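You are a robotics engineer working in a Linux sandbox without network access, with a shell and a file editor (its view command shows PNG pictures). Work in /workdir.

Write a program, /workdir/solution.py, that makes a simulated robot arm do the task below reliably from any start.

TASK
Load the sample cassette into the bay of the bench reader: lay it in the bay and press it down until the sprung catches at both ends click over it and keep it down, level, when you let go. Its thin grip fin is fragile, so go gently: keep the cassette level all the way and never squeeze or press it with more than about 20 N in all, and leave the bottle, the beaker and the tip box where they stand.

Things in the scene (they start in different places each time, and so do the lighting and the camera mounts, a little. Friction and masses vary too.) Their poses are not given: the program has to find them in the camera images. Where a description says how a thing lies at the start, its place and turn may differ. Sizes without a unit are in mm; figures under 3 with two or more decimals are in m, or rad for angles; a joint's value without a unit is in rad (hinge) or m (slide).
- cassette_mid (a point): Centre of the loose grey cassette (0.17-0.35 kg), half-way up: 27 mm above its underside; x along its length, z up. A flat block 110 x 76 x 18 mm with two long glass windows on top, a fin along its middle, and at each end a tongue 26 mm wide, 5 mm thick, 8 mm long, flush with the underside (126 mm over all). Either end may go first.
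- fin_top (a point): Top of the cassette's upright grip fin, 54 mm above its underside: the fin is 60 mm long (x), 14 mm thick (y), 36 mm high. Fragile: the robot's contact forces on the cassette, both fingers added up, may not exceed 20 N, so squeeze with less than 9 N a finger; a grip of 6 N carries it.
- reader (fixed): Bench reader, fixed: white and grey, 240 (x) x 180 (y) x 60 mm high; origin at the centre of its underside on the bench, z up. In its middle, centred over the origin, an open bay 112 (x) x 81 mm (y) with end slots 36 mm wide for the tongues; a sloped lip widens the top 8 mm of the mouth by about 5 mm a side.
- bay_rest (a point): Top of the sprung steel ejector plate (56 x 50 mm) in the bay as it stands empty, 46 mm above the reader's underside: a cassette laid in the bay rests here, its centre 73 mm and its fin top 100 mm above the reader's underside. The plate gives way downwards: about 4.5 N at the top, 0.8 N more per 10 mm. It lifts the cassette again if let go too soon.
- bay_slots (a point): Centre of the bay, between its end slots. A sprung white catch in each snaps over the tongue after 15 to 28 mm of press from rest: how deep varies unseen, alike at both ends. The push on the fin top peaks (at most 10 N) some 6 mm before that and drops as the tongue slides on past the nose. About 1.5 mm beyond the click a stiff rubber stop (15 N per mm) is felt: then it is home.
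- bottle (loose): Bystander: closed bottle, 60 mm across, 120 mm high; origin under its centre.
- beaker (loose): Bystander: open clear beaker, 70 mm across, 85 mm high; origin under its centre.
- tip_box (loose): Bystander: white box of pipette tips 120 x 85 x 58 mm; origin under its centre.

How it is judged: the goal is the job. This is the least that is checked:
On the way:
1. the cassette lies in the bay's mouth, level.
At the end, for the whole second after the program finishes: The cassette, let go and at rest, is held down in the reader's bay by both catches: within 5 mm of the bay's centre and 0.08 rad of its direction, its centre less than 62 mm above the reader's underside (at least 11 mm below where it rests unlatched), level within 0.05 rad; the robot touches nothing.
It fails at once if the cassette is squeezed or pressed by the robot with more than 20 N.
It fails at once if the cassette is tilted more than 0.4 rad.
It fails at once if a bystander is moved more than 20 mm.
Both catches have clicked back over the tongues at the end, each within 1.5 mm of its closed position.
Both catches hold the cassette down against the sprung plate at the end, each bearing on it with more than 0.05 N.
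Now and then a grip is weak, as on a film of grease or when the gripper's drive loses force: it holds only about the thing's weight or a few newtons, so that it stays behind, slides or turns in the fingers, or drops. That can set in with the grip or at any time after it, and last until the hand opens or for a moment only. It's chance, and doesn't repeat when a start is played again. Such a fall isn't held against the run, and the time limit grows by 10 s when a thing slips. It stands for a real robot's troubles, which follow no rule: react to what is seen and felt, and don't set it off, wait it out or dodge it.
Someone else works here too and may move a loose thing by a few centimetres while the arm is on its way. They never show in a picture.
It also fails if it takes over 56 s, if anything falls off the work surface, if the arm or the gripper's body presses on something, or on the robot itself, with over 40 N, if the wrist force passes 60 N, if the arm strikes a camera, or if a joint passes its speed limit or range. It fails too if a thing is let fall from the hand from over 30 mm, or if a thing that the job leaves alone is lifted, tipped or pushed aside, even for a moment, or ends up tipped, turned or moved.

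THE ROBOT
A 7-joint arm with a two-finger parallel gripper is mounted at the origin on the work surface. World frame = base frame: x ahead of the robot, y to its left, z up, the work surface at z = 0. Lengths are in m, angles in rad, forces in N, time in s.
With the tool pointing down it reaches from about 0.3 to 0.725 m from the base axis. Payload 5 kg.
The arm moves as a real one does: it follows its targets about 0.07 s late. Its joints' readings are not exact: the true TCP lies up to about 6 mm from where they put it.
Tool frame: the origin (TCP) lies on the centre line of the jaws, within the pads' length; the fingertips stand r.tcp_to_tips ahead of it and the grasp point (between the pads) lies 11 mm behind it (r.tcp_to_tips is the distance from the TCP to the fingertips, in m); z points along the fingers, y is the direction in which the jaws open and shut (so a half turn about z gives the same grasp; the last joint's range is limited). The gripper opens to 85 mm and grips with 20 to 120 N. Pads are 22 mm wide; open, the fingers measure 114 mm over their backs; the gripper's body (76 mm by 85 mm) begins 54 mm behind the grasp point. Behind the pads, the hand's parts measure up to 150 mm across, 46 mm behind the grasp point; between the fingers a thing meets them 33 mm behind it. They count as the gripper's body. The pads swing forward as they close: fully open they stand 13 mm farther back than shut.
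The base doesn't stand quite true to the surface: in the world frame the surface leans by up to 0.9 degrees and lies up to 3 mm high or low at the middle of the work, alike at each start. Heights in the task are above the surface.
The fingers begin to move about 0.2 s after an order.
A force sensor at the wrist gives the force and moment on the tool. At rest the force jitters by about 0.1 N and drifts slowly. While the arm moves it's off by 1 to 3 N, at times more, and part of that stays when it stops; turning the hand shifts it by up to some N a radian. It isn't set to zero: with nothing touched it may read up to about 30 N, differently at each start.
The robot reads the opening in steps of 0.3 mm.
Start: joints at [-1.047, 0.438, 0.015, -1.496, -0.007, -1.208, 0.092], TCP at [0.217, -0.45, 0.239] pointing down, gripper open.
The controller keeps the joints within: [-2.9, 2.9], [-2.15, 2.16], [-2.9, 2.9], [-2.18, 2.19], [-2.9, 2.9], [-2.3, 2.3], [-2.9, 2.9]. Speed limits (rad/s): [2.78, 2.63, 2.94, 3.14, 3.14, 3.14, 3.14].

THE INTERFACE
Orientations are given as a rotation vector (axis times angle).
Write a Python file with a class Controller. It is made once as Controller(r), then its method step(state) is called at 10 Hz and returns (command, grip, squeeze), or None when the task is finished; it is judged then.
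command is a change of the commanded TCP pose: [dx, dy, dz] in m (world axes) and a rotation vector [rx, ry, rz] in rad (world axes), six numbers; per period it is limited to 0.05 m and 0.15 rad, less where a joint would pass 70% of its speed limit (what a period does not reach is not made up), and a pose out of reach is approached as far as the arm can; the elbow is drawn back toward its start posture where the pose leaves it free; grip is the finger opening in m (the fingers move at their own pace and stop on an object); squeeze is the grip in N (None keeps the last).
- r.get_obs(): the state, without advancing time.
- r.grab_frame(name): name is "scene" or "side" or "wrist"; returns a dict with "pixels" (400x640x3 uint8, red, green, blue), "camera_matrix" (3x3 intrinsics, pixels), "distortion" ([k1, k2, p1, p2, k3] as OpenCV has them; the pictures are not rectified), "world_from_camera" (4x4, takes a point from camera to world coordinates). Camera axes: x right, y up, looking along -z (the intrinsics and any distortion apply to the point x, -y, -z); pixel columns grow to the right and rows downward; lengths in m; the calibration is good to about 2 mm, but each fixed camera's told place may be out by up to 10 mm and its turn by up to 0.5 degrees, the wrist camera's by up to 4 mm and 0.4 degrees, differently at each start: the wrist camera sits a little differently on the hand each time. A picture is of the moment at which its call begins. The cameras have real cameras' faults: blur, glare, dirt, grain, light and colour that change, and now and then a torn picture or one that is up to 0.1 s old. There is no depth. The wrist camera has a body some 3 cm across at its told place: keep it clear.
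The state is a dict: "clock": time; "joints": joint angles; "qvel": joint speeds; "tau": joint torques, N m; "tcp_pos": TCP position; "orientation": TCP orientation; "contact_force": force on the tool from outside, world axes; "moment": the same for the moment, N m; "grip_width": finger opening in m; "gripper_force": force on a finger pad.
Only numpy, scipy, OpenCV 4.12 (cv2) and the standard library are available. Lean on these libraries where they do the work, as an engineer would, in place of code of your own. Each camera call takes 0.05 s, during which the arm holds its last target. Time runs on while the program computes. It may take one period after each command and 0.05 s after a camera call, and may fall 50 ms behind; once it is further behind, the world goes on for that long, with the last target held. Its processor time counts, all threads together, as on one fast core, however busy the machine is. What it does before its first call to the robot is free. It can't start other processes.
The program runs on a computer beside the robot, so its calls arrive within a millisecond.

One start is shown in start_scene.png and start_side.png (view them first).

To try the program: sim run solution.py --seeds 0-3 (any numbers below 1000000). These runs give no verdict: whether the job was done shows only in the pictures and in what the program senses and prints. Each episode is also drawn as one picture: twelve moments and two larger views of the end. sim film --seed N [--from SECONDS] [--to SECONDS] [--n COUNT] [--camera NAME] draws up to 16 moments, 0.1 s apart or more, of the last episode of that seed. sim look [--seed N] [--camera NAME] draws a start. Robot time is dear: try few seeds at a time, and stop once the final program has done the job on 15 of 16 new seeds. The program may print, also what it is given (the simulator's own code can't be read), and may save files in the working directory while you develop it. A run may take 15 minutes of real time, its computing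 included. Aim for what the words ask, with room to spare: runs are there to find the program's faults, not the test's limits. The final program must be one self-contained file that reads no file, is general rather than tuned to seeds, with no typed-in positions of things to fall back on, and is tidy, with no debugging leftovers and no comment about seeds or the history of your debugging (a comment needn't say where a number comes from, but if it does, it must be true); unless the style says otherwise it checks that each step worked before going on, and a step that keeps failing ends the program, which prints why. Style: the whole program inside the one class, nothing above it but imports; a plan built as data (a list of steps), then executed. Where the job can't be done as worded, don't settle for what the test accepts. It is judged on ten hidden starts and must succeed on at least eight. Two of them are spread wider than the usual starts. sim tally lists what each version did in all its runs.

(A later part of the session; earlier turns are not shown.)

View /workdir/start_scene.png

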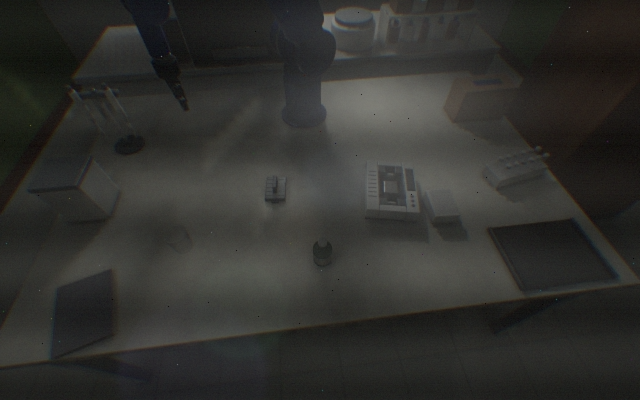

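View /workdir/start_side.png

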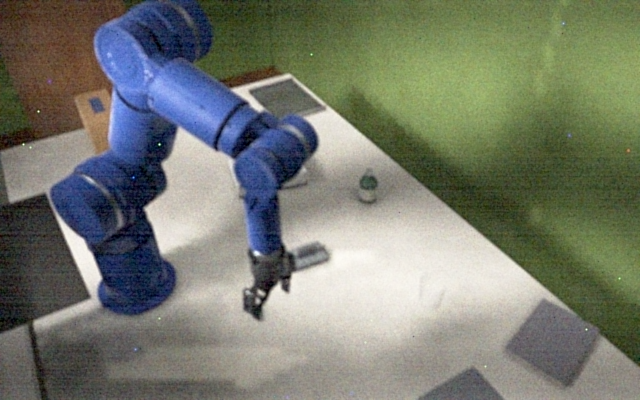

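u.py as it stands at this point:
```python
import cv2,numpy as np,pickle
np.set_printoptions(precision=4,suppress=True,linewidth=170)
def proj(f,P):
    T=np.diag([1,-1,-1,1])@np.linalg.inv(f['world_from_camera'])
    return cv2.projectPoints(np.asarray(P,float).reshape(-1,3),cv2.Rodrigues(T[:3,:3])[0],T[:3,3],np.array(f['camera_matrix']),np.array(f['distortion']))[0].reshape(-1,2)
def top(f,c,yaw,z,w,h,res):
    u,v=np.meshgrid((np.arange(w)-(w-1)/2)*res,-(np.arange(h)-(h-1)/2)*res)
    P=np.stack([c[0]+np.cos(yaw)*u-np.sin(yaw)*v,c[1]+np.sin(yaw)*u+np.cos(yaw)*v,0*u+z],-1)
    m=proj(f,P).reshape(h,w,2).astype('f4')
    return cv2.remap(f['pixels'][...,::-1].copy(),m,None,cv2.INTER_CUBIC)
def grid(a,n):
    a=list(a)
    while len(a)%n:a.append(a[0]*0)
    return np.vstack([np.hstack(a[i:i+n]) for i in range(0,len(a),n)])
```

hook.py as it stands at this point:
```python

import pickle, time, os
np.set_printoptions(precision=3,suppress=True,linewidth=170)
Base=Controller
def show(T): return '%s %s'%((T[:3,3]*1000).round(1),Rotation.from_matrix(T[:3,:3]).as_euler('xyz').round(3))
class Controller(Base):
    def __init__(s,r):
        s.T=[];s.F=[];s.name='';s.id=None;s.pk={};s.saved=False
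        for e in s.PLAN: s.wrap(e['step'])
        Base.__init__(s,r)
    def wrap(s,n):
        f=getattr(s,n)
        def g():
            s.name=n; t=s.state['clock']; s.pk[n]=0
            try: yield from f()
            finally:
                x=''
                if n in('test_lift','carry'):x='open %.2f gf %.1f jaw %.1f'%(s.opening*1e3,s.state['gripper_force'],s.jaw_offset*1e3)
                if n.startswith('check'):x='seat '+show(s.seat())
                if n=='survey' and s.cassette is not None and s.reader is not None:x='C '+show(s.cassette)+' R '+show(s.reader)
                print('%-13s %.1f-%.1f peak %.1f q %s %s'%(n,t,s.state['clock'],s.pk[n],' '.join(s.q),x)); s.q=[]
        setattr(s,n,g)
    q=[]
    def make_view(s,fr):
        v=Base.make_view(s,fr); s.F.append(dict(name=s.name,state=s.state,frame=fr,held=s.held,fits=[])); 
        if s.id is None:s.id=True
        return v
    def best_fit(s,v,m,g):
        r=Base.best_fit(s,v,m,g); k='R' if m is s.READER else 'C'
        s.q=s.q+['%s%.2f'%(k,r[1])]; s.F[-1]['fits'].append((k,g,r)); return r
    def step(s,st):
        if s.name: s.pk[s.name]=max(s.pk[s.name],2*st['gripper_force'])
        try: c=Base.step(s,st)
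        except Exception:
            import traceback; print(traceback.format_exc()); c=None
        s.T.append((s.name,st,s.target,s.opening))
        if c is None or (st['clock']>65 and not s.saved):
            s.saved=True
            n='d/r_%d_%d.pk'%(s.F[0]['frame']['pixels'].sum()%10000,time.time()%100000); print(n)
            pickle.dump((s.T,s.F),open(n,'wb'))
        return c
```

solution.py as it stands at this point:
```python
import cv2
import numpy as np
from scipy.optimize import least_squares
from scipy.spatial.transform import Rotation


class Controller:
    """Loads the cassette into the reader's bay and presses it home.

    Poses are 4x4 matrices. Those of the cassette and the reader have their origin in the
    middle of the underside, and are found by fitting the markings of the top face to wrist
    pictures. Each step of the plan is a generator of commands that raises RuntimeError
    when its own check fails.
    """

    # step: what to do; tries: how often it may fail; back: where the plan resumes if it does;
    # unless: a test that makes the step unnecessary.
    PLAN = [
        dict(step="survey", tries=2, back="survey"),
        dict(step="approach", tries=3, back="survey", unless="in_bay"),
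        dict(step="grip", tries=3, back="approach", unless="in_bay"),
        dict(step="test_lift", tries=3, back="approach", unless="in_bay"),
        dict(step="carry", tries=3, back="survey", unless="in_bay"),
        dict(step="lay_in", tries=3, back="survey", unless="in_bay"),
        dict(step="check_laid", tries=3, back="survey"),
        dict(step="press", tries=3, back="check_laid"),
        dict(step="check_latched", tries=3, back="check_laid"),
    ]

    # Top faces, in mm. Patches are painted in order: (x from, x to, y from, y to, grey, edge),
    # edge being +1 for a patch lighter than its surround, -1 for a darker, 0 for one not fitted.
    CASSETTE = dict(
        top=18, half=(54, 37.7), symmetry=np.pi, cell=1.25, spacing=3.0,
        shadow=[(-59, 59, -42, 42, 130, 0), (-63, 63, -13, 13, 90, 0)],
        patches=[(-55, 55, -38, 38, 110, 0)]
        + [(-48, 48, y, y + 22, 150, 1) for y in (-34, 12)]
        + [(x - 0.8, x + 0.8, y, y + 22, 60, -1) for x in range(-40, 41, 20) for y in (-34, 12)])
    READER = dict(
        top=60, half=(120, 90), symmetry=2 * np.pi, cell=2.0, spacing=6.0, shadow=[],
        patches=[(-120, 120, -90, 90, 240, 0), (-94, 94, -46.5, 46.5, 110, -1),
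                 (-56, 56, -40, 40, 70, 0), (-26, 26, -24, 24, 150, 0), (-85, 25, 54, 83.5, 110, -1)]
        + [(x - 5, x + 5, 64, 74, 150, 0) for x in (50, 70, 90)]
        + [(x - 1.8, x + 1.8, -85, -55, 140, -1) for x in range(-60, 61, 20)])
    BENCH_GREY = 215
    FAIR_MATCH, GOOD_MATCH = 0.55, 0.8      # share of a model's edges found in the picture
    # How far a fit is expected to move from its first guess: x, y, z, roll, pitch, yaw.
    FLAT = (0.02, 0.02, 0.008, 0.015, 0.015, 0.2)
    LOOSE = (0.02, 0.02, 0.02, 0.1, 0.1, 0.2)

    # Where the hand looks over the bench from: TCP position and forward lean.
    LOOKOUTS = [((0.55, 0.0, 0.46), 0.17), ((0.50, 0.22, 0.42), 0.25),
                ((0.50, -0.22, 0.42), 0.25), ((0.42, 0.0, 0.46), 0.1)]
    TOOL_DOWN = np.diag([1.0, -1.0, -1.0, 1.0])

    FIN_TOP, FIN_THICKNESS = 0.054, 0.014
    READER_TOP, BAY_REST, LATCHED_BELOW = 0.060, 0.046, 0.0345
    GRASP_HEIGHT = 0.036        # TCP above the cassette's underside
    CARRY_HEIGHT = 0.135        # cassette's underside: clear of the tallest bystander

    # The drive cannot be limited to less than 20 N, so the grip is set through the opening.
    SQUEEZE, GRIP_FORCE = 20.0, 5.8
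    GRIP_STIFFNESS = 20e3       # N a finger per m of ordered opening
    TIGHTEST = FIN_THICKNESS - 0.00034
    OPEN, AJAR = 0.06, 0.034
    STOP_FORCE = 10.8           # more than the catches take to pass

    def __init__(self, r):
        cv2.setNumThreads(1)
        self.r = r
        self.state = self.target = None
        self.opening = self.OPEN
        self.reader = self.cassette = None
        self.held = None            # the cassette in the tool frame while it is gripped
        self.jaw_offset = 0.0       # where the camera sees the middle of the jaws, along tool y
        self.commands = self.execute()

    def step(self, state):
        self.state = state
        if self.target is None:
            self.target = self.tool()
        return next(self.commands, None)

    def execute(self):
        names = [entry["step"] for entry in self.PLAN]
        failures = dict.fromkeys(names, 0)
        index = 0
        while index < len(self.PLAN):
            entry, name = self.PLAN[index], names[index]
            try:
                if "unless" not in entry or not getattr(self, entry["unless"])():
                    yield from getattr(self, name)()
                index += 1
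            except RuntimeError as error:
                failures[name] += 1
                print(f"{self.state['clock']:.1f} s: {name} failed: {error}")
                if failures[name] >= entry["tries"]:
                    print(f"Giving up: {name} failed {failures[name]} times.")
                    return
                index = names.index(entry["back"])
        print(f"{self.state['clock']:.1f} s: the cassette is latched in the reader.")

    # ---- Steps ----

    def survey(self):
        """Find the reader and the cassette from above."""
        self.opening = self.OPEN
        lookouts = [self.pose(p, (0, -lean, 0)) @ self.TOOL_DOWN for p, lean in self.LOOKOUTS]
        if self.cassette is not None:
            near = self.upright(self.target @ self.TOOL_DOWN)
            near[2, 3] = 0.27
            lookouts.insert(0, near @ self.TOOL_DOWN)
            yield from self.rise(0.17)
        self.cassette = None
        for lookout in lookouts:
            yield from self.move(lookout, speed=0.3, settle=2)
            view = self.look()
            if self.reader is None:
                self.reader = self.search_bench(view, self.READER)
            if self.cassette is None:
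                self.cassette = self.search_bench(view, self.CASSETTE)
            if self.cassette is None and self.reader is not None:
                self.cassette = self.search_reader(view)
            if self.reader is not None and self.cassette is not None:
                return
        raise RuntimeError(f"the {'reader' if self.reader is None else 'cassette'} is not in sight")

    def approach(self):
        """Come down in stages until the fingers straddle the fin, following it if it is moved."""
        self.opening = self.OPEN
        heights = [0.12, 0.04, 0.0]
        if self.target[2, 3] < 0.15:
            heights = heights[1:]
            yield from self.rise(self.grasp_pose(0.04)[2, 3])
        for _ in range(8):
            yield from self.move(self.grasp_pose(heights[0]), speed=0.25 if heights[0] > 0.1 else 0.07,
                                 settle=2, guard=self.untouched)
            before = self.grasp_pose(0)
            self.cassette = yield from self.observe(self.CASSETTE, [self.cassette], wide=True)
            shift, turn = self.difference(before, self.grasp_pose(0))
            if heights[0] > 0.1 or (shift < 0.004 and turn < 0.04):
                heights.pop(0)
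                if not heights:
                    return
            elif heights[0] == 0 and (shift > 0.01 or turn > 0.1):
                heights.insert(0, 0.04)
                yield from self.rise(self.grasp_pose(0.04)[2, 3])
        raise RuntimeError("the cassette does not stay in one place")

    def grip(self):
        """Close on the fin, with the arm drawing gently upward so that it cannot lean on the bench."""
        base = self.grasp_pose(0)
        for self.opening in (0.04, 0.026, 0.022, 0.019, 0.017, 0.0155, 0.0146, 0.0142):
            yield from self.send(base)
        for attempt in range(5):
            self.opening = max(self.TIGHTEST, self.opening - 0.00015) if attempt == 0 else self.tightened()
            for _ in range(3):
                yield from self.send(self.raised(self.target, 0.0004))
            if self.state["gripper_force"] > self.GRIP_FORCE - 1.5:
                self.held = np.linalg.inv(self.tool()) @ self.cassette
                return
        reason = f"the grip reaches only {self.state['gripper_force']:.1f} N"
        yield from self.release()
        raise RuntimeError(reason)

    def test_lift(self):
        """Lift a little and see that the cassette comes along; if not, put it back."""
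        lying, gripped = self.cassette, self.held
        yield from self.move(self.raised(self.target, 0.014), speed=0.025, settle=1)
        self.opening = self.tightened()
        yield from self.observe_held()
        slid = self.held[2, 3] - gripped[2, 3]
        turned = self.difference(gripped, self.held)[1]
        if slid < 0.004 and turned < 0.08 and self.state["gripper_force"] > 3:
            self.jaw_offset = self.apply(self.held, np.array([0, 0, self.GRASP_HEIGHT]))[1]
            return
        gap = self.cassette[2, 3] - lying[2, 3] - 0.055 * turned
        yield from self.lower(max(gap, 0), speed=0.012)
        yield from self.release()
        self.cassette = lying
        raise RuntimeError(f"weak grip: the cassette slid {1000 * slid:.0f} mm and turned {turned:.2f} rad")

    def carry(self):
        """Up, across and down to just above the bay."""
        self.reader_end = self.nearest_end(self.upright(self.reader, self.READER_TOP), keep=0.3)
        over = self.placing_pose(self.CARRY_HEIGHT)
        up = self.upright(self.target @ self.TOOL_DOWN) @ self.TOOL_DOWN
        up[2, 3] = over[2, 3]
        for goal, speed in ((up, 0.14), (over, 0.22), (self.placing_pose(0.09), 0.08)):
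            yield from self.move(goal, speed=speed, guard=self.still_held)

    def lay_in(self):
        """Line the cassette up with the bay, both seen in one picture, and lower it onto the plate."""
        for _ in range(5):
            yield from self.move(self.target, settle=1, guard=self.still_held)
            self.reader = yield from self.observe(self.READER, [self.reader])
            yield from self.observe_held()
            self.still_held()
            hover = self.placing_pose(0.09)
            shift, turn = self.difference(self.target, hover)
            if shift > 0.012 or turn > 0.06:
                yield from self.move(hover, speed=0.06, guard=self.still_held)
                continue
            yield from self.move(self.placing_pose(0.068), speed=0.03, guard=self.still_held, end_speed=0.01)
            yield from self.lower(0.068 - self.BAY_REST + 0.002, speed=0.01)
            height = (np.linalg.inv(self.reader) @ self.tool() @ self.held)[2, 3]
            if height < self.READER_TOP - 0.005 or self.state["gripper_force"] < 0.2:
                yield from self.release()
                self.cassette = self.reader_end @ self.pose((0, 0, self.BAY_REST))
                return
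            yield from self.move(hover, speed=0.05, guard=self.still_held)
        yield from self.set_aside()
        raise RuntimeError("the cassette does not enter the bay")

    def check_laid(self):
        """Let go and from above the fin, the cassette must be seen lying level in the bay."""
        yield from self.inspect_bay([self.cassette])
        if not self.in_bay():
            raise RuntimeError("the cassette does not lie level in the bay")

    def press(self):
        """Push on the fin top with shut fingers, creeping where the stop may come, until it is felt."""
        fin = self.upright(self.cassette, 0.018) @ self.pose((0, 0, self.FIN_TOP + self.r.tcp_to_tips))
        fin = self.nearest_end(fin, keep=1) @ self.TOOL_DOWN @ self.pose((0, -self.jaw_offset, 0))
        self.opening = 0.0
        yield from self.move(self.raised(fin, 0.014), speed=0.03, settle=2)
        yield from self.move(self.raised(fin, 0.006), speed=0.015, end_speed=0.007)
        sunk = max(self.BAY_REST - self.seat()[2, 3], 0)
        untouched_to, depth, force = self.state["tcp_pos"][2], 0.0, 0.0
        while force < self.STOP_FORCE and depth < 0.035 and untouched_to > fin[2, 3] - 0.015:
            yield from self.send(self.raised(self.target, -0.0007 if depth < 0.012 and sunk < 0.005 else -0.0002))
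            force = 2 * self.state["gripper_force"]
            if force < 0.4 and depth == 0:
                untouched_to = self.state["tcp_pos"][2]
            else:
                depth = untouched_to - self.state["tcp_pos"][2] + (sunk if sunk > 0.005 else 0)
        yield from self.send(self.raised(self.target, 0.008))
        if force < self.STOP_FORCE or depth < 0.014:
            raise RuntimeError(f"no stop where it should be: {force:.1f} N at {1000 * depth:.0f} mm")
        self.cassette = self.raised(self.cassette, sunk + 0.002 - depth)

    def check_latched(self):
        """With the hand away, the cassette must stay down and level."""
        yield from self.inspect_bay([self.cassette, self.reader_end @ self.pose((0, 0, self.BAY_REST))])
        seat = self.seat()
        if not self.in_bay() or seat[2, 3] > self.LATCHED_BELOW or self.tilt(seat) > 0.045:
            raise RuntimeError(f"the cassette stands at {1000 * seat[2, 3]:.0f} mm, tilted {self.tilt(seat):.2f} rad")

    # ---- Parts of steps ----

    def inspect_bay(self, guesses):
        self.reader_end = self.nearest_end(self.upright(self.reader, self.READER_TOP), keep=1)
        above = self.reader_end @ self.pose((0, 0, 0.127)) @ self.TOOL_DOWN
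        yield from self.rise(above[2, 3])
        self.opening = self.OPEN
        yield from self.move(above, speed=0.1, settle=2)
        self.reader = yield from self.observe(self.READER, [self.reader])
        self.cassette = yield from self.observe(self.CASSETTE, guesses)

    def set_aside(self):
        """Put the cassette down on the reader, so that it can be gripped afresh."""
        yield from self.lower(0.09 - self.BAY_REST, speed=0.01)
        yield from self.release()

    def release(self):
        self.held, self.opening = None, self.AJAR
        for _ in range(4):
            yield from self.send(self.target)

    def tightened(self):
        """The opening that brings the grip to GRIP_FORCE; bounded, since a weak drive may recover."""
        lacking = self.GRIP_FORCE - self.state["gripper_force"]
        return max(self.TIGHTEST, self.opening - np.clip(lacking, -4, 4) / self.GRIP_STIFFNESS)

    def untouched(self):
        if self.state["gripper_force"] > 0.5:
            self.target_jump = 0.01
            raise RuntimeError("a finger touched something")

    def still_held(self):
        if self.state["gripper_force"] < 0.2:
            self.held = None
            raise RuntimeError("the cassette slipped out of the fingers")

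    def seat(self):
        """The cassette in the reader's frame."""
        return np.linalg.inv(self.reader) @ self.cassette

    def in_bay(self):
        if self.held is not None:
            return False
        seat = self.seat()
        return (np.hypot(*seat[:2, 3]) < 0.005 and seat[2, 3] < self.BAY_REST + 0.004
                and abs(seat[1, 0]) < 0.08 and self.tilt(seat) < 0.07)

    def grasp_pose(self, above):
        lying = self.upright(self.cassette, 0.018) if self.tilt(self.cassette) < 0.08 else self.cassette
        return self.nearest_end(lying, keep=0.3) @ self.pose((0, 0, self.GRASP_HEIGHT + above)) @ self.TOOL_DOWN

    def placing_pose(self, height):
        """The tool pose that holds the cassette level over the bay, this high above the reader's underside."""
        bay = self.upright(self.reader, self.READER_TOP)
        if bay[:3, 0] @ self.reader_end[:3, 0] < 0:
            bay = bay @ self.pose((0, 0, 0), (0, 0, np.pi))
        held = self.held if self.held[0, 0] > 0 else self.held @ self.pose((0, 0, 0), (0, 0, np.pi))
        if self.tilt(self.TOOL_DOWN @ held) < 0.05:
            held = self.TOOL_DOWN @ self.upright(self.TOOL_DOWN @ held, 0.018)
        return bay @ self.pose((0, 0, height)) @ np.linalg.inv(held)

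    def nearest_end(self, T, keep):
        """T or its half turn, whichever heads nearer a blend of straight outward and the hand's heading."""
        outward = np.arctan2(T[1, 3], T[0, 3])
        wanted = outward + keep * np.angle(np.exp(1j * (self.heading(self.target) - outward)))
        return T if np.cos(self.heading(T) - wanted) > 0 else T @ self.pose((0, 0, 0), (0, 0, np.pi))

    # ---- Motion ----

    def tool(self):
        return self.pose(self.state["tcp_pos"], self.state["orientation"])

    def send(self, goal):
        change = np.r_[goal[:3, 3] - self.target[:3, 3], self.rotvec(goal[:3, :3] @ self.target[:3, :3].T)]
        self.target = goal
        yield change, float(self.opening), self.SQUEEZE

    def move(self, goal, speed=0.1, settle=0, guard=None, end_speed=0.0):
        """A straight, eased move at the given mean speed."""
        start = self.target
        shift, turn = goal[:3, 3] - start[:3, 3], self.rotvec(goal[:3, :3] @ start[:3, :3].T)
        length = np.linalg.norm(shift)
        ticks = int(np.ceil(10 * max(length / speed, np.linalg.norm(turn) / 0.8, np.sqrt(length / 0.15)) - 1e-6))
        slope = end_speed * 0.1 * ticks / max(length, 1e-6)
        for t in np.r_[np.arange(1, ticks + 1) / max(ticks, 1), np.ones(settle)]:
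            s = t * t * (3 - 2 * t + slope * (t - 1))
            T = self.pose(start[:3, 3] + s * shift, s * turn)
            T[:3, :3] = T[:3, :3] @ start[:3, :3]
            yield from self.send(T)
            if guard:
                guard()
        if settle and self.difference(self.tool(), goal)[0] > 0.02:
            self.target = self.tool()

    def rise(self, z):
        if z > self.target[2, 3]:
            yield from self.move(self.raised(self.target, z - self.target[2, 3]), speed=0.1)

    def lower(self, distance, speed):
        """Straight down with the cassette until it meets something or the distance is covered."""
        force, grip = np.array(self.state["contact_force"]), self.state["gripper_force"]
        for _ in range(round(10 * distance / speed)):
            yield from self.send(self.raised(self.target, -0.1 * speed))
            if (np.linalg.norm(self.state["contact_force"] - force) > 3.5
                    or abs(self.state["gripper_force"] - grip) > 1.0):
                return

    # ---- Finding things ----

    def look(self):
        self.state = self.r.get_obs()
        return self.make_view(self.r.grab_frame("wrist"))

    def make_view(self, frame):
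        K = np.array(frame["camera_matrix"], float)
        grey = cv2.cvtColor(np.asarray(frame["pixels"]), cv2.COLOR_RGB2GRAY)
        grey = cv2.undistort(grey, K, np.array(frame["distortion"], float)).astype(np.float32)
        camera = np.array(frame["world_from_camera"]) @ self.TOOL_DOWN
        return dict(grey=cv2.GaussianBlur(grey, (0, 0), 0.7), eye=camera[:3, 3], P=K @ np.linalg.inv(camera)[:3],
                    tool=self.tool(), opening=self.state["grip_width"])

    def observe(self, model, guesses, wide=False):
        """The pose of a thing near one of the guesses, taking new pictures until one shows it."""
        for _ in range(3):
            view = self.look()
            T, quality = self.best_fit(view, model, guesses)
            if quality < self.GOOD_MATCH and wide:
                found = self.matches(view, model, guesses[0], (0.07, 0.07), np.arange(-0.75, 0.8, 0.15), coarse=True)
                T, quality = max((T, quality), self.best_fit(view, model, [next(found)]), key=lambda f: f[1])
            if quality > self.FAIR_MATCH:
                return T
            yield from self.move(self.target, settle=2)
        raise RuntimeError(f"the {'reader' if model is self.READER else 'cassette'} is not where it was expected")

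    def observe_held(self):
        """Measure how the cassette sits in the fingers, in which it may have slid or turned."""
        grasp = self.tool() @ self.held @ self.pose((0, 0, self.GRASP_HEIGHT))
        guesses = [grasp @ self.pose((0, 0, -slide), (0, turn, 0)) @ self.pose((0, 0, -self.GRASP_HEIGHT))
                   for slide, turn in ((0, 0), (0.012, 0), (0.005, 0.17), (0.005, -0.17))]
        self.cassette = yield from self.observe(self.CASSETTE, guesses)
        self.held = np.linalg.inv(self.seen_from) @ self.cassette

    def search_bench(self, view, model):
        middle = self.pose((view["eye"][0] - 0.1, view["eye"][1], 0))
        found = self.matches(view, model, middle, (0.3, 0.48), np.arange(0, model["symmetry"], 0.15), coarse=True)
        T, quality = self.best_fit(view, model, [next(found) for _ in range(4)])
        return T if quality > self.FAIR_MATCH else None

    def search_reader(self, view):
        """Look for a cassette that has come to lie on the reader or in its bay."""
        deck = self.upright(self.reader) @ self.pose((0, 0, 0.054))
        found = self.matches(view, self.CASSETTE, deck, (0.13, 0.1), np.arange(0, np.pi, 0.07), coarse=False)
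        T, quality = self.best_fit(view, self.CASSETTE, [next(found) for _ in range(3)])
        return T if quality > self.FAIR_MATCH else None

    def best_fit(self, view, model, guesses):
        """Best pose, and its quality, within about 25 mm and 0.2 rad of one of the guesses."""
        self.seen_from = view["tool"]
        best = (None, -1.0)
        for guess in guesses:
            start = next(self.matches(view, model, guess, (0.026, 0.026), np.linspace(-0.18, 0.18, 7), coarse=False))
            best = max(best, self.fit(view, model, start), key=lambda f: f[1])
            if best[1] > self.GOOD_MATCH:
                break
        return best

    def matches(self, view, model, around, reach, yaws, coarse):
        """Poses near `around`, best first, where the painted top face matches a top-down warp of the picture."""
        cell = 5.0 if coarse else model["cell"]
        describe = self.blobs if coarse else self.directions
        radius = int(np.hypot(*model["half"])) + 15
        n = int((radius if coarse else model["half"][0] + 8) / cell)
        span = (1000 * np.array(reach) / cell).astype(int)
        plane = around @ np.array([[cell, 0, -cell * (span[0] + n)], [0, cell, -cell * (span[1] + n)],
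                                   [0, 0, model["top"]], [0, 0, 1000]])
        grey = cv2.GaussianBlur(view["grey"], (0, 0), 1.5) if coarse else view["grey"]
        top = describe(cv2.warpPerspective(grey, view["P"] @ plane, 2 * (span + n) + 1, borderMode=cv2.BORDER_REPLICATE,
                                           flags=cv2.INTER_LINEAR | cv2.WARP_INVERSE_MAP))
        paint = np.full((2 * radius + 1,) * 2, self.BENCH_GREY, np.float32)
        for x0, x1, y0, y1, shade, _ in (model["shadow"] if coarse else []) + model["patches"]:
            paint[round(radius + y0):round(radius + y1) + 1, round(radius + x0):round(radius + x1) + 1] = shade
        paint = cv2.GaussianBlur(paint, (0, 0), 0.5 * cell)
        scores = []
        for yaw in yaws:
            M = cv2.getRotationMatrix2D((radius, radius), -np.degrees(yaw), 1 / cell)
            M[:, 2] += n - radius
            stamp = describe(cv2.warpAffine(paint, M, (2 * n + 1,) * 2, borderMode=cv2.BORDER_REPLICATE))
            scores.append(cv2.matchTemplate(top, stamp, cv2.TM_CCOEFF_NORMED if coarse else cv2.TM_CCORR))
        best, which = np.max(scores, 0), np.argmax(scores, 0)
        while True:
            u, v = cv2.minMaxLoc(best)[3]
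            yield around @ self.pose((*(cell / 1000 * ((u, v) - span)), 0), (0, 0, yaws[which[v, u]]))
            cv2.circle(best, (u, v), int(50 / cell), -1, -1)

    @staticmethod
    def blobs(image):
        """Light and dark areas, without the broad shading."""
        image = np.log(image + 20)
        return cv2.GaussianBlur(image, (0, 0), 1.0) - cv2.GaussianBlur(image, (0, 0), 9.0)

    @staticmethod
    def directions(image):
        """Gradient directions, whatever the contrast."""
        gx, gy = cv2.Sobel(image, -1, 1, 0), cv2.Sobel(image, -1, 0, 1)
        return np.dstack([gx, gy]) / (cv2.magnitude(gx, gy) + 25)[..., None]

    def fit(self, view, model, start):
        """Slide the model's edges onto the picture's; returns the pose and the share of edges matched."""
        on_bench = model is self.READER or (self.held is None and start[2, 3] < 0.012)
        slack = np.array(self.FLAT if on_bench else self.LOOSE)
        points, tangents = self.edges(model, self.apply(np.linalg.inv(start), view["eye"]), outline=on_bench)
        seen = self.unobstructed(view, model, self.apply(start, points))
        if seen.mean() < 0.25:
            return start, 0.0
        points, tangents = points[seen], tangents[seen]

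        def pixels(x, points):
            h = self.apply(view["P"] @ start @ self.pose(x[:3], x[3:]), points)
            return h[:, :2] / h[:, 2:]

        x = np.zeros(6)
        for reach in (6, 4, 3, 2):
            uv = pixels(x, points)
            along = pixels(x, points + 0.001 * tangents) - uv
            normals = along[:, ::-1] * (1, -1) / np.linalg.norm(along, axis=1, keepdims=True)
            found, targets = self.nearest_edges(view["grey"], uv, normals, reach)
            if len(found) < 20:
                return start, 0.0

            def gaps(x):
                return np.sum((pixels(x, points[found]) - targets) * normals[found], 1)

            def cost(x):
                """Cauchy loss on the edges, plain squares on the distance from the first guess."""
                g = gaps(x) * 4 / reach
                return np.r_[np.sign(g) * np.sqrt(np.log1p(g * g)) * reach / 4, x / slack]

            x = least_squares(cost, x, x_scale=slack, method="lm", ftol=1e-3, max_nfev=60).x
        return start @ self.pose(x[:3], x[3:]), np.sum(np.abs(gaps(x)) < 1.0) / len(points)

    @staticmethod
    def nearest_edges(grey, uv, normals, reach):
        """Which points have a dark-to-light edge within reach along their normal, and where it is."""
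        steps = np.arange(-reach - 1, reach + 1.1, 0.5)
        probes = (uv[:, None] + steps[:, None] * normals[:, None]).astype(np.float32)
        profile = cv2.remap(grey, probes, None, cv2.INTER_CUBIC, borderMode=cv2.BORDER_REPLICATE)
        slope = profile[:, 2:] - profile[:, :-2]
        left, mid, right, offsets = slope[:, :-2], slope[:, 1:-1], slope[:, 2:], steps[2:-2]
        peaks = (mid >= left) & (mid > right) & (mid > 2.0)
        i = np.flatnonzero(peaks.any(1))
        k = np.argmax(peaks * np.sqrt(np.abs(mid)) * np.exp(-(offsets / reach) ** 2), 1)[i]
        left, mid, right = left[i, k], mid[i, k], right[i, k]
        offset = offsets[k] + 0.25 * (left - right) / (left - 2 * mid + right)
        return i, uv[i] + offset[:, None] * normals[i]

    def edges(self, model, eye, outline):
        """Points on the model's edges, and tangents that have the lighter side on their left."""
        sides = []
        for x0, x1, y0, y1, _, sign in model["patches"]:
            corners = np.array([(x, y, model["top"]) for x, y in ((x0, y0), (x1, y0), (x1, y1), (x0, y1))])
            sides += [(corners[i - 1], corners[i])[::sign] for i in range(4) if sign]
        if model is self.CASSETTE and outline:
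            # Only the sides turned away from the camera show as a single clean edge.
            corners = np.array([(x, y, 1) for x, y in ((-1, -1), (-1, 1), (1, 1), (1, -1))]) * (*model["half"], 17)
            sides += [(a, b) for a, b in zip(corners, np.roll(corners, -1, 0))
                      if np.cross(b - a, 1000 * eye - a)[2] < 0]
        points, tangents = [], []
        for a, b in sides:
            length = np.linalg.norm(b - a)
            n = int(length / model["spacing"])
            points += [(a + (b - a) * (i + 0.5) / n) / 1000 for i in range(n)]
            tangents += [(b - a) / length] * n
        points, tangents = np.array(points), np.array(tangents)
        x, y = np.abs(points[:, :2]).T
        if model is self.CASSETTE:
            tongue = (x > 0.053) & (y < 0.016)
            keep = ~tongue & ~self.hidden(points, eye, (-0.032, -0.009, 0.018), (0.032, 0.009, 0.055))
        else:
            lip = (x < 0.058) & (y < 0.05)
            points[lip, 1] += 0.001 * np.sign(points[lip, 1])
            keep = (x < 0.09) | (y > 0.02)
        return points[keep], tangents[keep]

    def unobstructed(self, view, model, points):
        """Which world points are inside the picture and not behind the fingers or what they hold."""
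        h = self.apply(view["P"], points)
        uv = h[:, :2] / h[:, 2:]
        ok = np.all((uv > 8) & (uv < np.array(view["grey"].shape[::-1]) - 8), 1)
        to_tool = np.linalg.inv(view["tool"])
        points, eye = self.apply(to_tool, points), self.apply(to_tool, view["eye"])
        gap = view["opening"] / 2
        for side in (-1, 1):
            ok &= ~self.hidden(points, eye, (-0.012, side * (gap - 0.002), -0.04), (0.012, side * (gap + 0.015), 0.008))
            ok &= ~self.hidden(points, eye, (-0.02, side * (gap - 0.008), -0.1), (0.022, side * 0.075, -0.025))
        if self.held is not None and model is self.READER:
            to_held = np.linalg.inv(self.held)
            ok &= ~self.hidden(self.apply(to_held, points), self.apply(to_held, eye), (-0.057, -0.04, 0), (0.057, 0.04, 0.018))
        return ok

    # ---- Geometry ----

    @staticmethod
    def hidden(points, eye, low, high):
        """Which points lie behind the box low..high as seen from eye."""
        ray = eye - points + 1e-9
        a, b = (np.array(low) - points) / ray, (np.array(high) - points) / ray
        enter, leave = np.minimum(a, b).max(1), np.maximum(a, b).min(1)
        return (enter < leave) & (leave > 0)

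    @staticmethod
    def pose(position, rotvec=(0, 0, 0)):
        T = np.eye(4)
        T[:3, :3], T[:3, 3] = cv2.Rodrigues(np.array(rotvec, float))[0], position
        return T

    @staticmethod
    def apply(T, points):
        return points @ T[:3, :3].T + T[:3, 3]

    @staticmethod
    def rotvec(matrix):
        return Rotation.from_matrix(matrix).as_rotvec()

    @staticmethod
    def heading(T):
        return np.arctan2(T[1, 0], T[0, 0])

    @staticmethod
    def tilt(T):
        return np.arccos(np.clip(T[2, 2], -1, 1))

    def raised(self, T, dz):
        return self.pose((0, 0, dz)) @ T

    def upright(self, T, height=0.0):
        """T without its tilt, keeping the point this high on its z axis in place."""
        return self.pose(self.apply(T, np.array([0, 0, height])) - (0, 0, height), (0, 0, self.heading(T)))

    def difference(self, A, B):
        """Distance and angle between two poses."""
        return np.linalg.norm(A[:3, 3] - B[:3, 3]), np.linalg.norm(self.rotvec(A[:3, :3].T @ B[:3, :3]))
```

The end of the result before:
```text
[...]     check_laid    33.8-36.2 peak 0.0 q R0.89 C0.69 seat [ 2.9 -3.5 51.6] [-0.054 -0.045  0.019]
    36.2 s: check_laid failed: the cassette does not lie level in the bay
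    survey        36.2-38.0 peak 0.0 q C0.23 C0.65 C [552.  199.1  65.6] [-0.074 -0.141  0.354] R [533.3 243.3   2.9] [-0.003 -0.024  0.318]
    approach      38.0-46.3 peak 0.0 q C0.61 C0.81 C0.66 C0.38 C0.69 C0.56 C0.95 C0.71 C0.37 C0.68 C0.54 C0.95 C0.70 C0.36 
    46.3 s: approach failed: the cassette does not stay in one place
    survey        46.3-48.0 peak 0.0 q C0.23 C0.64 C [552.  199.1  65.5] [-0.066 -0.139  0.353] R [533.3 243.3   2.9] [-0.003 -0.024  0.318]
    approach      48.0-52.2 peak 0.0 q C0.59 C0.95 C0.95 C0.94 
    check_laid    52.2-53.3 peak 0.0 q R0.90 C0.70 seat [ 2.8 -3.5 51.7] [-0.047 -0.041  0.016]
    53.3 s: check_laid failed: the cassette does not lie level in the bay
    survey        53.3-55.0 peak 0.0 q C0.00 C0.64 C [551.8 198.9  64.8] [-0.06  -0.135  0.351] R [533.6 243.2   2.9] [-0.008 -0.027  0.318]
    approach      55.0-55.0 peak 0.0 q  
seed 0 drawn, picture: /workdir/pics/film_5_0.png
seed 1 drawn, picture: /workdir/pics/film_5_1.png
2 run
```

```bash
cd /workdir; sed -i "s/st\['clock'\]>65/st['clock']>53.5/" hook.py; cat > o.py <<'E'
from u import *
import importlib,solution,time,sys,glob
from scipy.spatial.transform import Rotation
class R_: tcp_to_tips=.008
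c=solution.Controller(R_)
def show(T): return '%s %s'%((T[:3,3]*1000).round(1),Rotation.from_matrix(T[:3,:3]).as_euler('xyz').round(3))
def V(f):
    c.state=f['state'];c.held=f['held'];return c.make_view(f['frame'])
def draw(v,m,T,txt=''):
    im=cv2.cvtColor(v['grey'].astype('u1'),8)
    p,t=c.edges(m,c.apply(np.linalg.inv(T),v['eye']),T[2,3]<.012)
    p=c.apply(T,p);ok=c.unobstructed(v,m,p);h=c.apply(v['P'],p)
    for q in (h[:,:2]/h[:,2:])[ok]: im[int(round(q[1])),int(round(q[0]))]=(0,0,255)
    cv2.putText(im,txt,(5,15),0,.5,(255,0,0));return im
E
cat > t5.py <<'E'
from o import *
T,F=pickle.load(open('d/r_1846_23268.pk','rb'))
ims=[]
for i,f in enumerate(F[:16]):
    for k,g,(P,q) in f['fits']:
        print(i,f['name'],k,show(g[0]),'->',show(P),round(q,2))
        if k=='C' and i in(4,6,7,12,13,15): ims.append(cv2.resize(draw(V(f),c.CASSETTE,P,str(i))[60:360,200:520],None,fx=2,fy=2))
cv2.imwrite('m.png',grid(ims[:6],3))
E
python3 t5.py
```

View /workdir/m.png

```text
0 survey R [ 544.6 -247.5    0. ] [ 0.     0.    -0.283] -> [ 547.5 -252.1   -2.9] [ 0.004 -0.006 -0.336] 0.97
0 survey C [534.6 122.5   0. ] [0.   0.   0.45] -> [527.5 121.3   2.3] [ 0.004 -0.001  0.411] 0.93
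1 approach C [527.5 121.3   2.3] [ 0.004 -0.001  0.411] -> [529.6 119.4   1.9] [0.003 0.001 0.412] 0.95
2 approach C [529.6 119.4   1.9] [0.003 0.001 0.412] -> [529.9 119.3   1.7] [0.003 0.003 0.413] 0.96
3 approach C [529.9 119.3   1.7] [0.003 0.003 0.413] -> [529.9 119.3   1.6] [0.002 0.007 0.412] 0.9
4 test_lift C [530.7 119.4  17.2] [0.002 0.005 0.412] -> [530.1 118.6  18.9] [-0.003 -0.004  0.417] 0.95
5 lay_in R [ 547.5 -252.1   -2.9] [ 0.004 -0.006 -0.336] -> [ 547.9 -250.4    0.6] [ 0.009 -0.008 -0.337] 0.98
6 lay_in C [ 546.2 -252.2   85.7] [-0.003  0.001 -0.336] -> [ 561.5 -251.5   76.1] [ 0.042  0.137 -0.338] 0.52
7 lay_in C [ 546.2 -252.2   85.7] [-0.003  0.001 -0.336] -> [ 563.7 -254.    81. ] [ 0.012  0.082 -0.338] 0.55
8 lay_in R [ 547.9 -250.4    0.6] [ 0.009 -0.008 -0.337] -> [ 547.5 -250.    -0.1] [ 0.012 -0.008 -0.337] 0.96
9 lay_in C [ 545.9 -252.3   93.5] [-0.001 -0.002 -0.339] -> [ 565.1 -257.2   91.7] [ 0.018  0.003 -0.341] 0.5
10 lay_in C [ 545.9 -252.3   93.5] [-0.001 -0.002 -0.339] -> [ 565.2 -256.5   88.7] [ 0.005  0.026 -0.338] 0.51
11 lay_in C [ 545.9 -252.3   93.5] [-0.001 -0.002 -0.339] -> [ 544.5 -248.3   85.1] [ 0.024  0.119 -0.338] 0.46
12 survey C [ 649.4 -468.     0. ] [0. 0. 3.] -> [ 596.5 -267.5    8.3] [ 0.036 -0.165  1.291] 0.3
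12 survey C [ 510.1 -243.5   53.9] [ 0.     0.    -0.267] -> [ 516.  -243.9   69.6] [ 0.022 -0.097 -0.256] 0.56
13 approach C [ 516.  -243.9   69.6] [ 0.022 -0.097 -0.256] -> [ 535.4 -247.3   76.7] [ 0.066 -0.132 -0.268] 0.58
13 approach C [ 564.2 -256.6   74.4] [ 0.036 -0.092 -0.407] -> [ 552.8 -254.6   70.1] [-0.06  -0.171 -0.229] 0.51
14 approach C [ 535.4 -247.3   76.7] [ 0.066 -0.132 -0.268] -> [ 534.2 -249.3   68.7] [ 0.009 -0.028 -0.243] 0.54
14 approach C [ 578.8 -238.6   83.3] [ 0.138 -0.052 -1.018] -> [ 571.8 -232.4   82.5] [ 0.187 -0.017 -1.083] 0.16
15 approach C [ 535.4 -247.3   76.7] [ 0.066 -0.132 -0.268] -> [ 535.3 -249.3   71.3] [ 0.035 -0.042 -0.253] 0.6
15 approach C [ 578.8 -238.6   83.3] [ 0.138 -0.052 -1.018] -> [ 571.2 -232.6   82.5] [ 0.169  0.015 -1.065] 0.21
```

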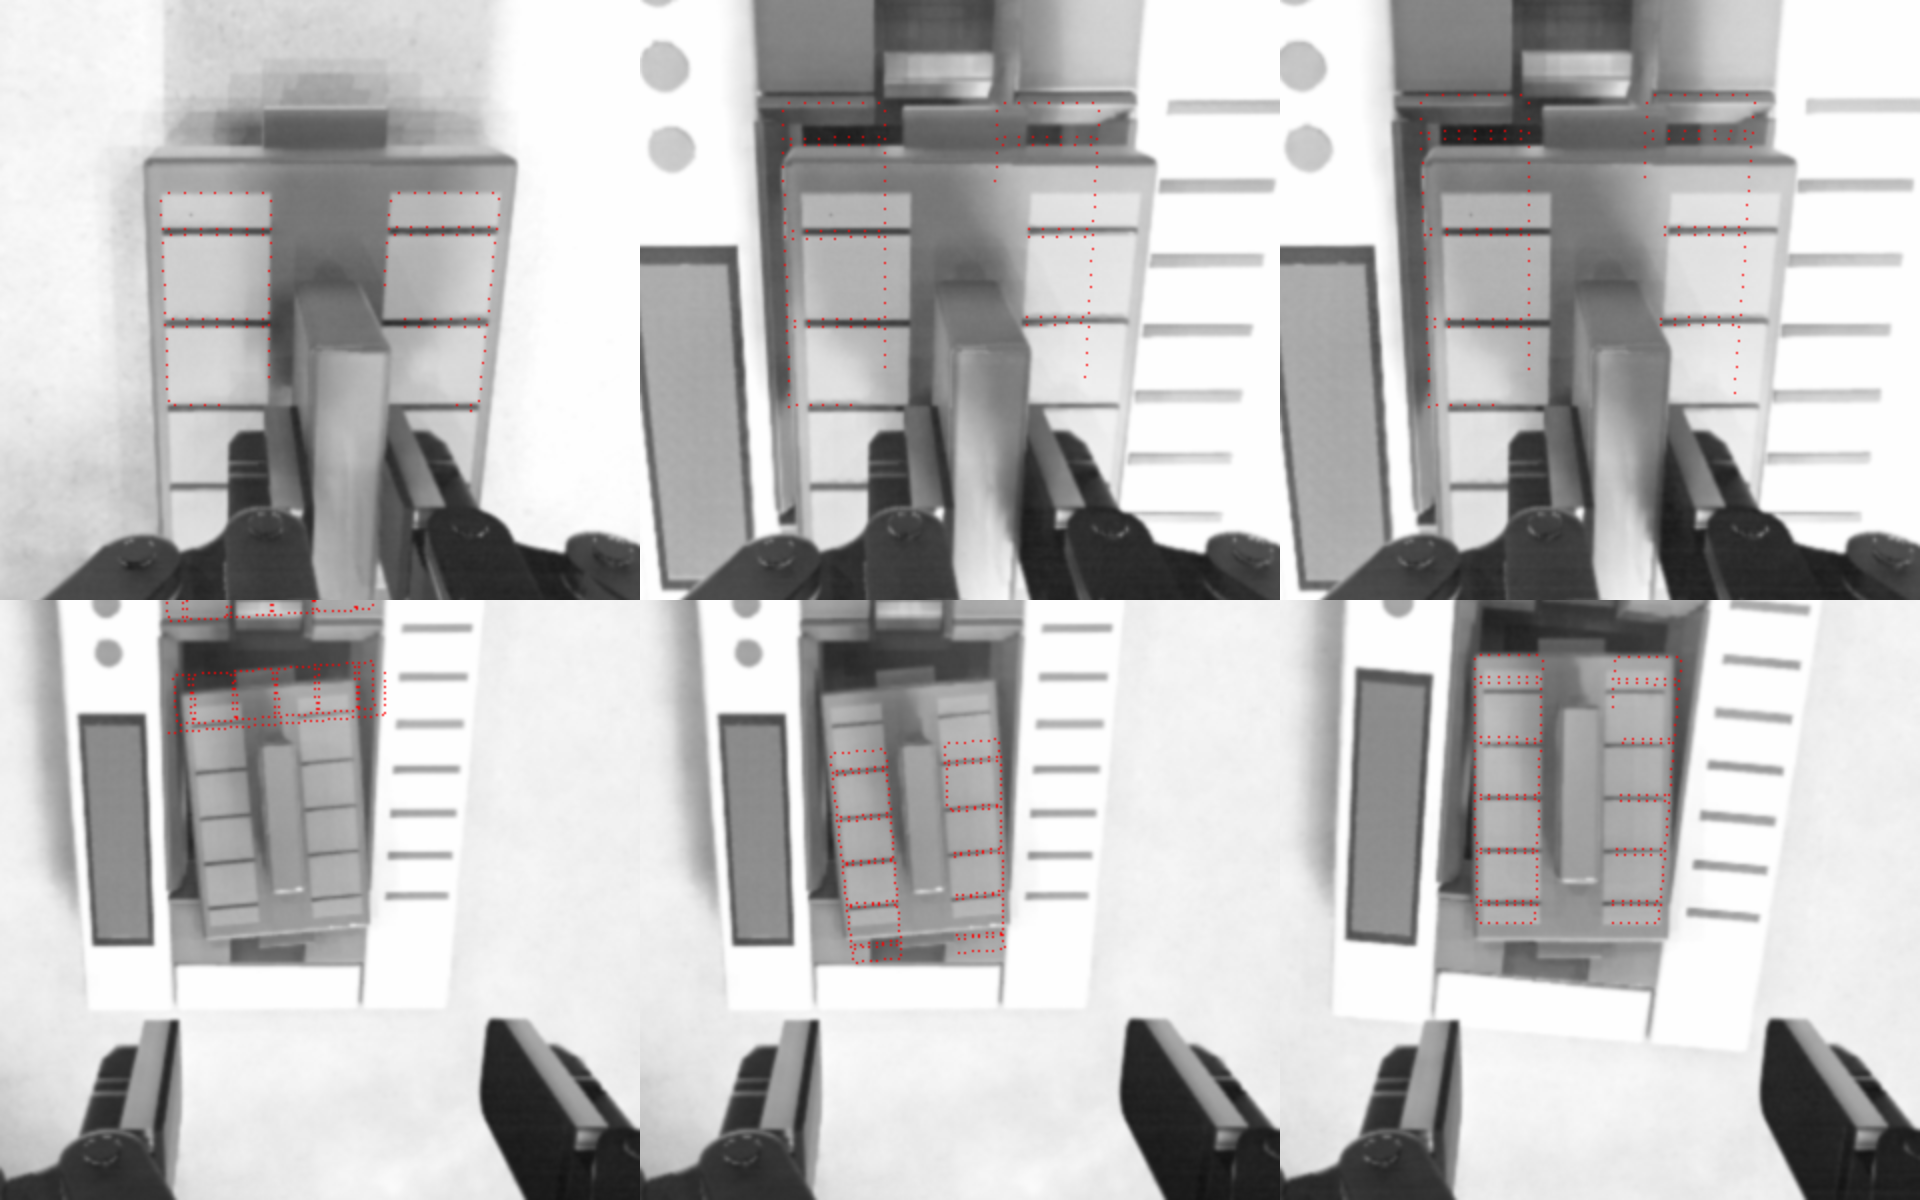

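```bash
cd /workdir; python3 - <<'E'
s=open('solution.py').read()
a=s.index("    def best_fit("); b=s.index("    def matches(")
s=s[:a]+'''    def best_fit(self, view, model, guesses, blind=False):
        """Best pose, and its quality, within about 25 mm and 0.2 rad of one of the guesses."""
        self.seen_from = view["tool"]
        fits = []

        def starts():
            for guess in guesses:
                if not blind:
                    yield guess
                yield next(self.matches(view, model, guess, (0.026, 0.026), np.linspace(-0.18, 0.18, 7), coarse=False))
            # Dividers and vents repeat every 20 mm, and a tilted thing looks shifted.
            middle = self.pose((0, 0, model["top"] / 1000))
            for shift, roll, pitch in ((0, 0, 0), (0.02, 0, 0), (-0.02, 0, 0), (0, 0, 0.15), (0, 0, -0.15), (0, 0, 0)):
                best = max(fits, key=lambda f: f[1])[0]
                yield best @ middle @ self.pose((shift, 0, 0), (roll, pitch, 0)) @ np.linalg.inv(middle)

        for start in starts():
            fits.append(self.fit(view, model, start))
            if fits[-1][1] > self.GOOD_MATCH:
                break
        return max(fits, key=lambda f: f[1])

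'''+s[b:]
s=s.replace("for shift, roll, pitch in ((0, 0, 0), (0.02, 0, 0), (-0.02, 0, 0), (0, 0, 0.15), (0, 0, -0.15), (0, 0, 0)):","for shift, pitch in ((0, 0), (0.02, 0), (-0.02, 0), (0, 0.15), (0, -0.15), (0, 0)):").replace("(roll, pitch, 0)","(0, pitch, 0)")
s=s.replace("FAIR_MATCH, GOOD_MATCH = 0.55, 0.8 ","FAIR_MATCH, GOOD_MATCH = 0.68, 0.85")
s=s.replace("self.BENCH_GREY, np.float32)","self.BENCH_GREY if coarse else model[\"patches\"][0][4], np.float32)")
s=s.replace("[next(found)])","[next(found)], blind=True)").replace("for _ in range(4)])","for _ in range(4)], blind=True)")
s=s.replace('''                if failures[name] >=''','''                if self.held is not None:
                    yield from self.set_down()
                if failures[name] >=''')
a=s.index("    def set_aside(");b=s.index("    def release(")
s=s[:a]+'''    def set_down(self):
        """Lower the cassette onto whatever is under it, and only then let go."""
        self.cassette = self.tool() @ self.held
        yield from self.lower(self.cassette[2, 3] - self.picked_at + 0.002, speed=0.012)
        self.cassette = self.tool() @ self.held
        yield from self.release()

'''+s[b:]
s=s.replace("        yield from self.set_aside()\n","")
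s=s.replace('''        gap = self.cassette[2, 3] - lying[2, 3] - 0.055 * turned
        yield from self.lower(max(gap, 0), speed=0.012)
        yield from self.release()
        self.cassette = lying
''','').replace("lying, gripped = self.cassette, self.held","gripped = self.held")
s=s.replace("self.cassette[2, 3] - self.picked_at + 0.002","self.cassette[2, 3] - self.bench + 0.002")
s=s.replace('''        base = self.grasp_pose(0)
''','''        base = self.grasp_pose(0)
        self.bench = min(self.cassette[2, 3], 0.008)
''')
s=s.replace("            self.target_jump = 0.01\n","")
open('solution.py','w').write(s)
s=open('hook.py').read()
s=s.replace("def best_fit(s,v,m,g):","def best_fit(s,v,m,g,**kw):").replace("(s,v,m,g);","(s,v,m,g,**kw);")
open('hook.py','w').write(s)
E
cat > t5.py <<'E'
from o import *
T,F=pickle.load(open('d/r_1846_23268.pk','rb'))
for i,f in enumerate(F):
    v=V(f)
    if f['name']=='survey' and i:
        c.reader=c.pose((.5475,-.25,0),(0,0,-.337));t=time.time();P=c.search_reader(v);print(i,'reader search',P is not None and show(P),time.time()-t)
        continue
    for k,g,(P,q) in f['fits'][:1]:
        t=time.time();P,q2=c.best_fit(v,c.READER if k=='R' else c.CASSETTE,g)
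        print(i,f['name'],k,show(g[0]),'->',show(P),round(q,2),round(q2,2),round(time.time()-t,2))
E
python3 t5.py
```

```text
0 survey R [ 544.6 -247.5    0. ] [ 0.     0.    -0.283] -> [ 547.5 -252.1   -2.9] [ 0.004 -0.006 -0.336] 0.97 0.97 0.05
1 approach C [527.5 121.3   2.3] [ 0.004 -0.001  0.411] -> [529.6 119.4   1.9] [0.003 0.001 0.412] 0.95 0.95 0.05
2 approach C [529.6 119.4   1.9] [0.003 0.001 0.412] -> [529.9 119.3   1.7] [0.003 0.003 0.413] 0.96 0.96 0.05
3 approach C [529.9 119.3   1.7] [0.003 0.003 0.413] -> [529.9 119.3   1.6] [0.002 0.007 0.412] 0.9 0.9 0.05
4 test_lift C [530.7 119.4  17.2] [0.002 0.005 0.412] -> [530.1 118.7  18.9] [-0.003 -0.005  0.417] 0.95 0.96 0.05
5 lay_in R [ 547.5 -252.1   -2.9] [ 0.004 -0.006 -0.336] -> [ 547.9 -250.4    0.6] [ 0.009 -0.007 -0.338] 0.98 0.98 0.05
6 lay_in C [ 546.2 -252.2   85.7] [-0.003  0.001 -0.336] -> [ 546.6 -252.3   85.5] [ 0.006 -0.006 -0.337] 0.52 0.9 0.04
7 lay_in C [ 546.2 -252.2   85.7] [-0.003  0.001 -0.336] -> [ 546.2 -252.7   85. ] [ 0.005 -0.006 -0.337] 0.55 0.93 0.04
8 lay_in R [ 547.9 -250.4    0.6] [ 0.009 -0.008 -0.337] -> [ 547.5 -250.    -0.1] [ 0.012 -0.008 -0.337] 0.96 0.96 0.04
9 lay_in C [ 545.9 -252.3   93.5] [-0.001 -0.002 -0.339] -> [ 528.6 -250.8   96.1] [-0.008 -0.093 -0.338] 0.5 0.9 0.22
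10 lay_in C [ 545.9 -252.3   93.5] [-0.001 -0.002 -0.339] -> [ 529.5 -249.    93.7] [-0.005 -0.087 -0.335] 0.51 0.9 0.48
11 lay_in C [ 545.9 -252.3   93.5] [-0.001 -0.002 -0.339] -> [ 529.9 -249.9   93.8] [-0.007 -0.091 -0.336] 0.46 0.9 0.25
12 reader search [ 526.8 -246.7   54.1] [ 0.025  0.173 -0.251] 1.7056045532226562
13 approach C [ 516.  -243.9   69.6] [ 0.022 -0.097 -0.256] -> [ 535.6 -247.3   77.2] [ 0.071 -0.137 -0.27 ] 0.58 0.58 0.39
14 approach C [ 535.4 -247.3   76.7] [ 0.066 -0.132 -0.268] -> [ 527.2 -247.2   53.7] [ 0.026  0.164 -0.248] 0.54 0.95 0.04
15 approach C [ 535.4 -247.3   76.7] [ 0.066 -0.132 -0.268] -> [ 527.1 -247.2   53.6] [ 0.026  0.167 -0.249] 0.6 0.96 0.04
16 approach C [ 535.3 -249.3   71.3] [ 0.035 -0.042 -0.253] -> [ 527.3 -247.5   54.3] [ 0.024  0.165 -0.25 ] 0.95 0.95 0.04
17 approach C [ 527.3 -247.5   54.3] [ 0.024  0.164 -0.25 ] -> [ 527.6 -247.5   54.8] [ 0.023  0.166 -0.251] 0.95 0.95 0.02
18 approach C [ 527.6 -247.5   54.8] [ 0.023  0.166 -0.251] -> [ 527.9 -247.7   55. ] [ 0.018  0.159 -0.25 ] 0.52 0.95 0.02
19 approach C [ 527.6 -247.5   54.8] [ 0.023  0.166 -0.251] -> [ 527.9 -247.6   55. ] [ 0.021  0.159 -0.25 ] 0.48 0.94 0.02
20 approach C [ 527.6 -247.5   54.8] [ 0.023  0.166 -0.251] -> [ 527.9 -247.7   55. ] [ 0.019  0.157 -0.25 ] 0.54 0.93 0.02
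21 reader search [ 526.5 -247.2   53.8] [ 0.014  0.171 -0.25 ] 1.188936471939087
22 approach C [ 519.6 -244.2   80.2] [-0.002 -0.13  -0.245] -> [ 535.5 -247.3   77.7] [ 0.039 -0.171 -0.26 ] 0.56 0.56 0.39
23 approach C [ 535.6 -247.3   78.1] [ 0.04  -0.178 -0.262] -> [ 508.1 -242.4   56.8] [ 0.015  0.161 -0.248] 0.58 0.74 0.37
24 approach C [ 534.7 -249.1   70.7] [ 0.023 -0.071 -0.252] -> [ 527.5 -247.4   54.6] [ 0.029  0.169 -0.25 ] 0.96 0.96 0.04
25 approach C [ 527.4 -247.4   54.5] [ 0.029  0.17  -0.25 ] -> [ 527.7 -247.5   54.9] [ 0.024  0.164 -0.251] 0.95 0.95 0.02
26 approach C [ 527.7 -247.5   54.9] [ 0.024  0.164 -0.251] -> [ 527.9 -247.7   55.1] [ 0.019  0.158 -0.25 ] 0.52 0.93 0.02
27 approach C [ 527.7 -247.5   54.9] [ 0.024  0.164 -0.251] -> [ 527.9 -247.7   55. ] [ 0.018  0.158 -0.25 ] 0.52 0.94 0.03
28 approach C [ 527.7 -247.5   54.9] [ 0.024  0.164 -0.251] -> [ 527.9 -247.7   55. ] [ 0.019  0.159 -0.25 ] 0.55 0.95 0.02
29 reader search [ 526.5 -247.2   53.7] [ 0.014  0.171 -0.25 ] 1.2996156215667725
30 approach C [ 519.5 -244.2   80.2] [ 0.002 -0.122 -0.246] -> [ 527.1 -247.3   53.7] [ 0.01   0.151 -0.249] 0.58 0.95 0.46
31 approach C [ 535.7 -247.6   78.2] [ 0.042 -0.172 -0.262] -> [ 533.2 -249.4   67.3] [-0.031 -0.025 -0.233] 0.62 0.59 0.42
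32 approach C [ 534.8 -249.1   71. ] [ 0.027 -0.065 -0.252] -> [ 527.5 -247.4   54.7] [ 0.03   0.168 -0.25 ] 0.94 0.93 0.05
33 approach C [ 527.5 -247.4   54.6] [ 0.029  0.169 -0.25 ] -> [ 527.6 -247.5   54.9] [ 0.024  0.165 -0.251] 0.96 0.96 0.03
34 approach C [ 527.6 -247.5   54.9] [ 0.024  0.165 -0.251] -> [ 527.9 -247.7   55. ] [ 0.018  0.16  -0.25 ] 0.5 0.94 0.03
35 approach C [ 527.6 -247.5   54.9] [ 0.024  0.165 -0.251] -> [ 527.9 -247.7   55. ] [ 0.02   0.158 -0.25 ] 0.54 0.93 0.02
36 approach C [ 527.6 -247.5   54.9] [ 0.024  0.165 -0.251] -> [ 527.9 -247.7   55. ] [ 0.02   0.158 -0.25 ] 0.5 0.93 0.02
```

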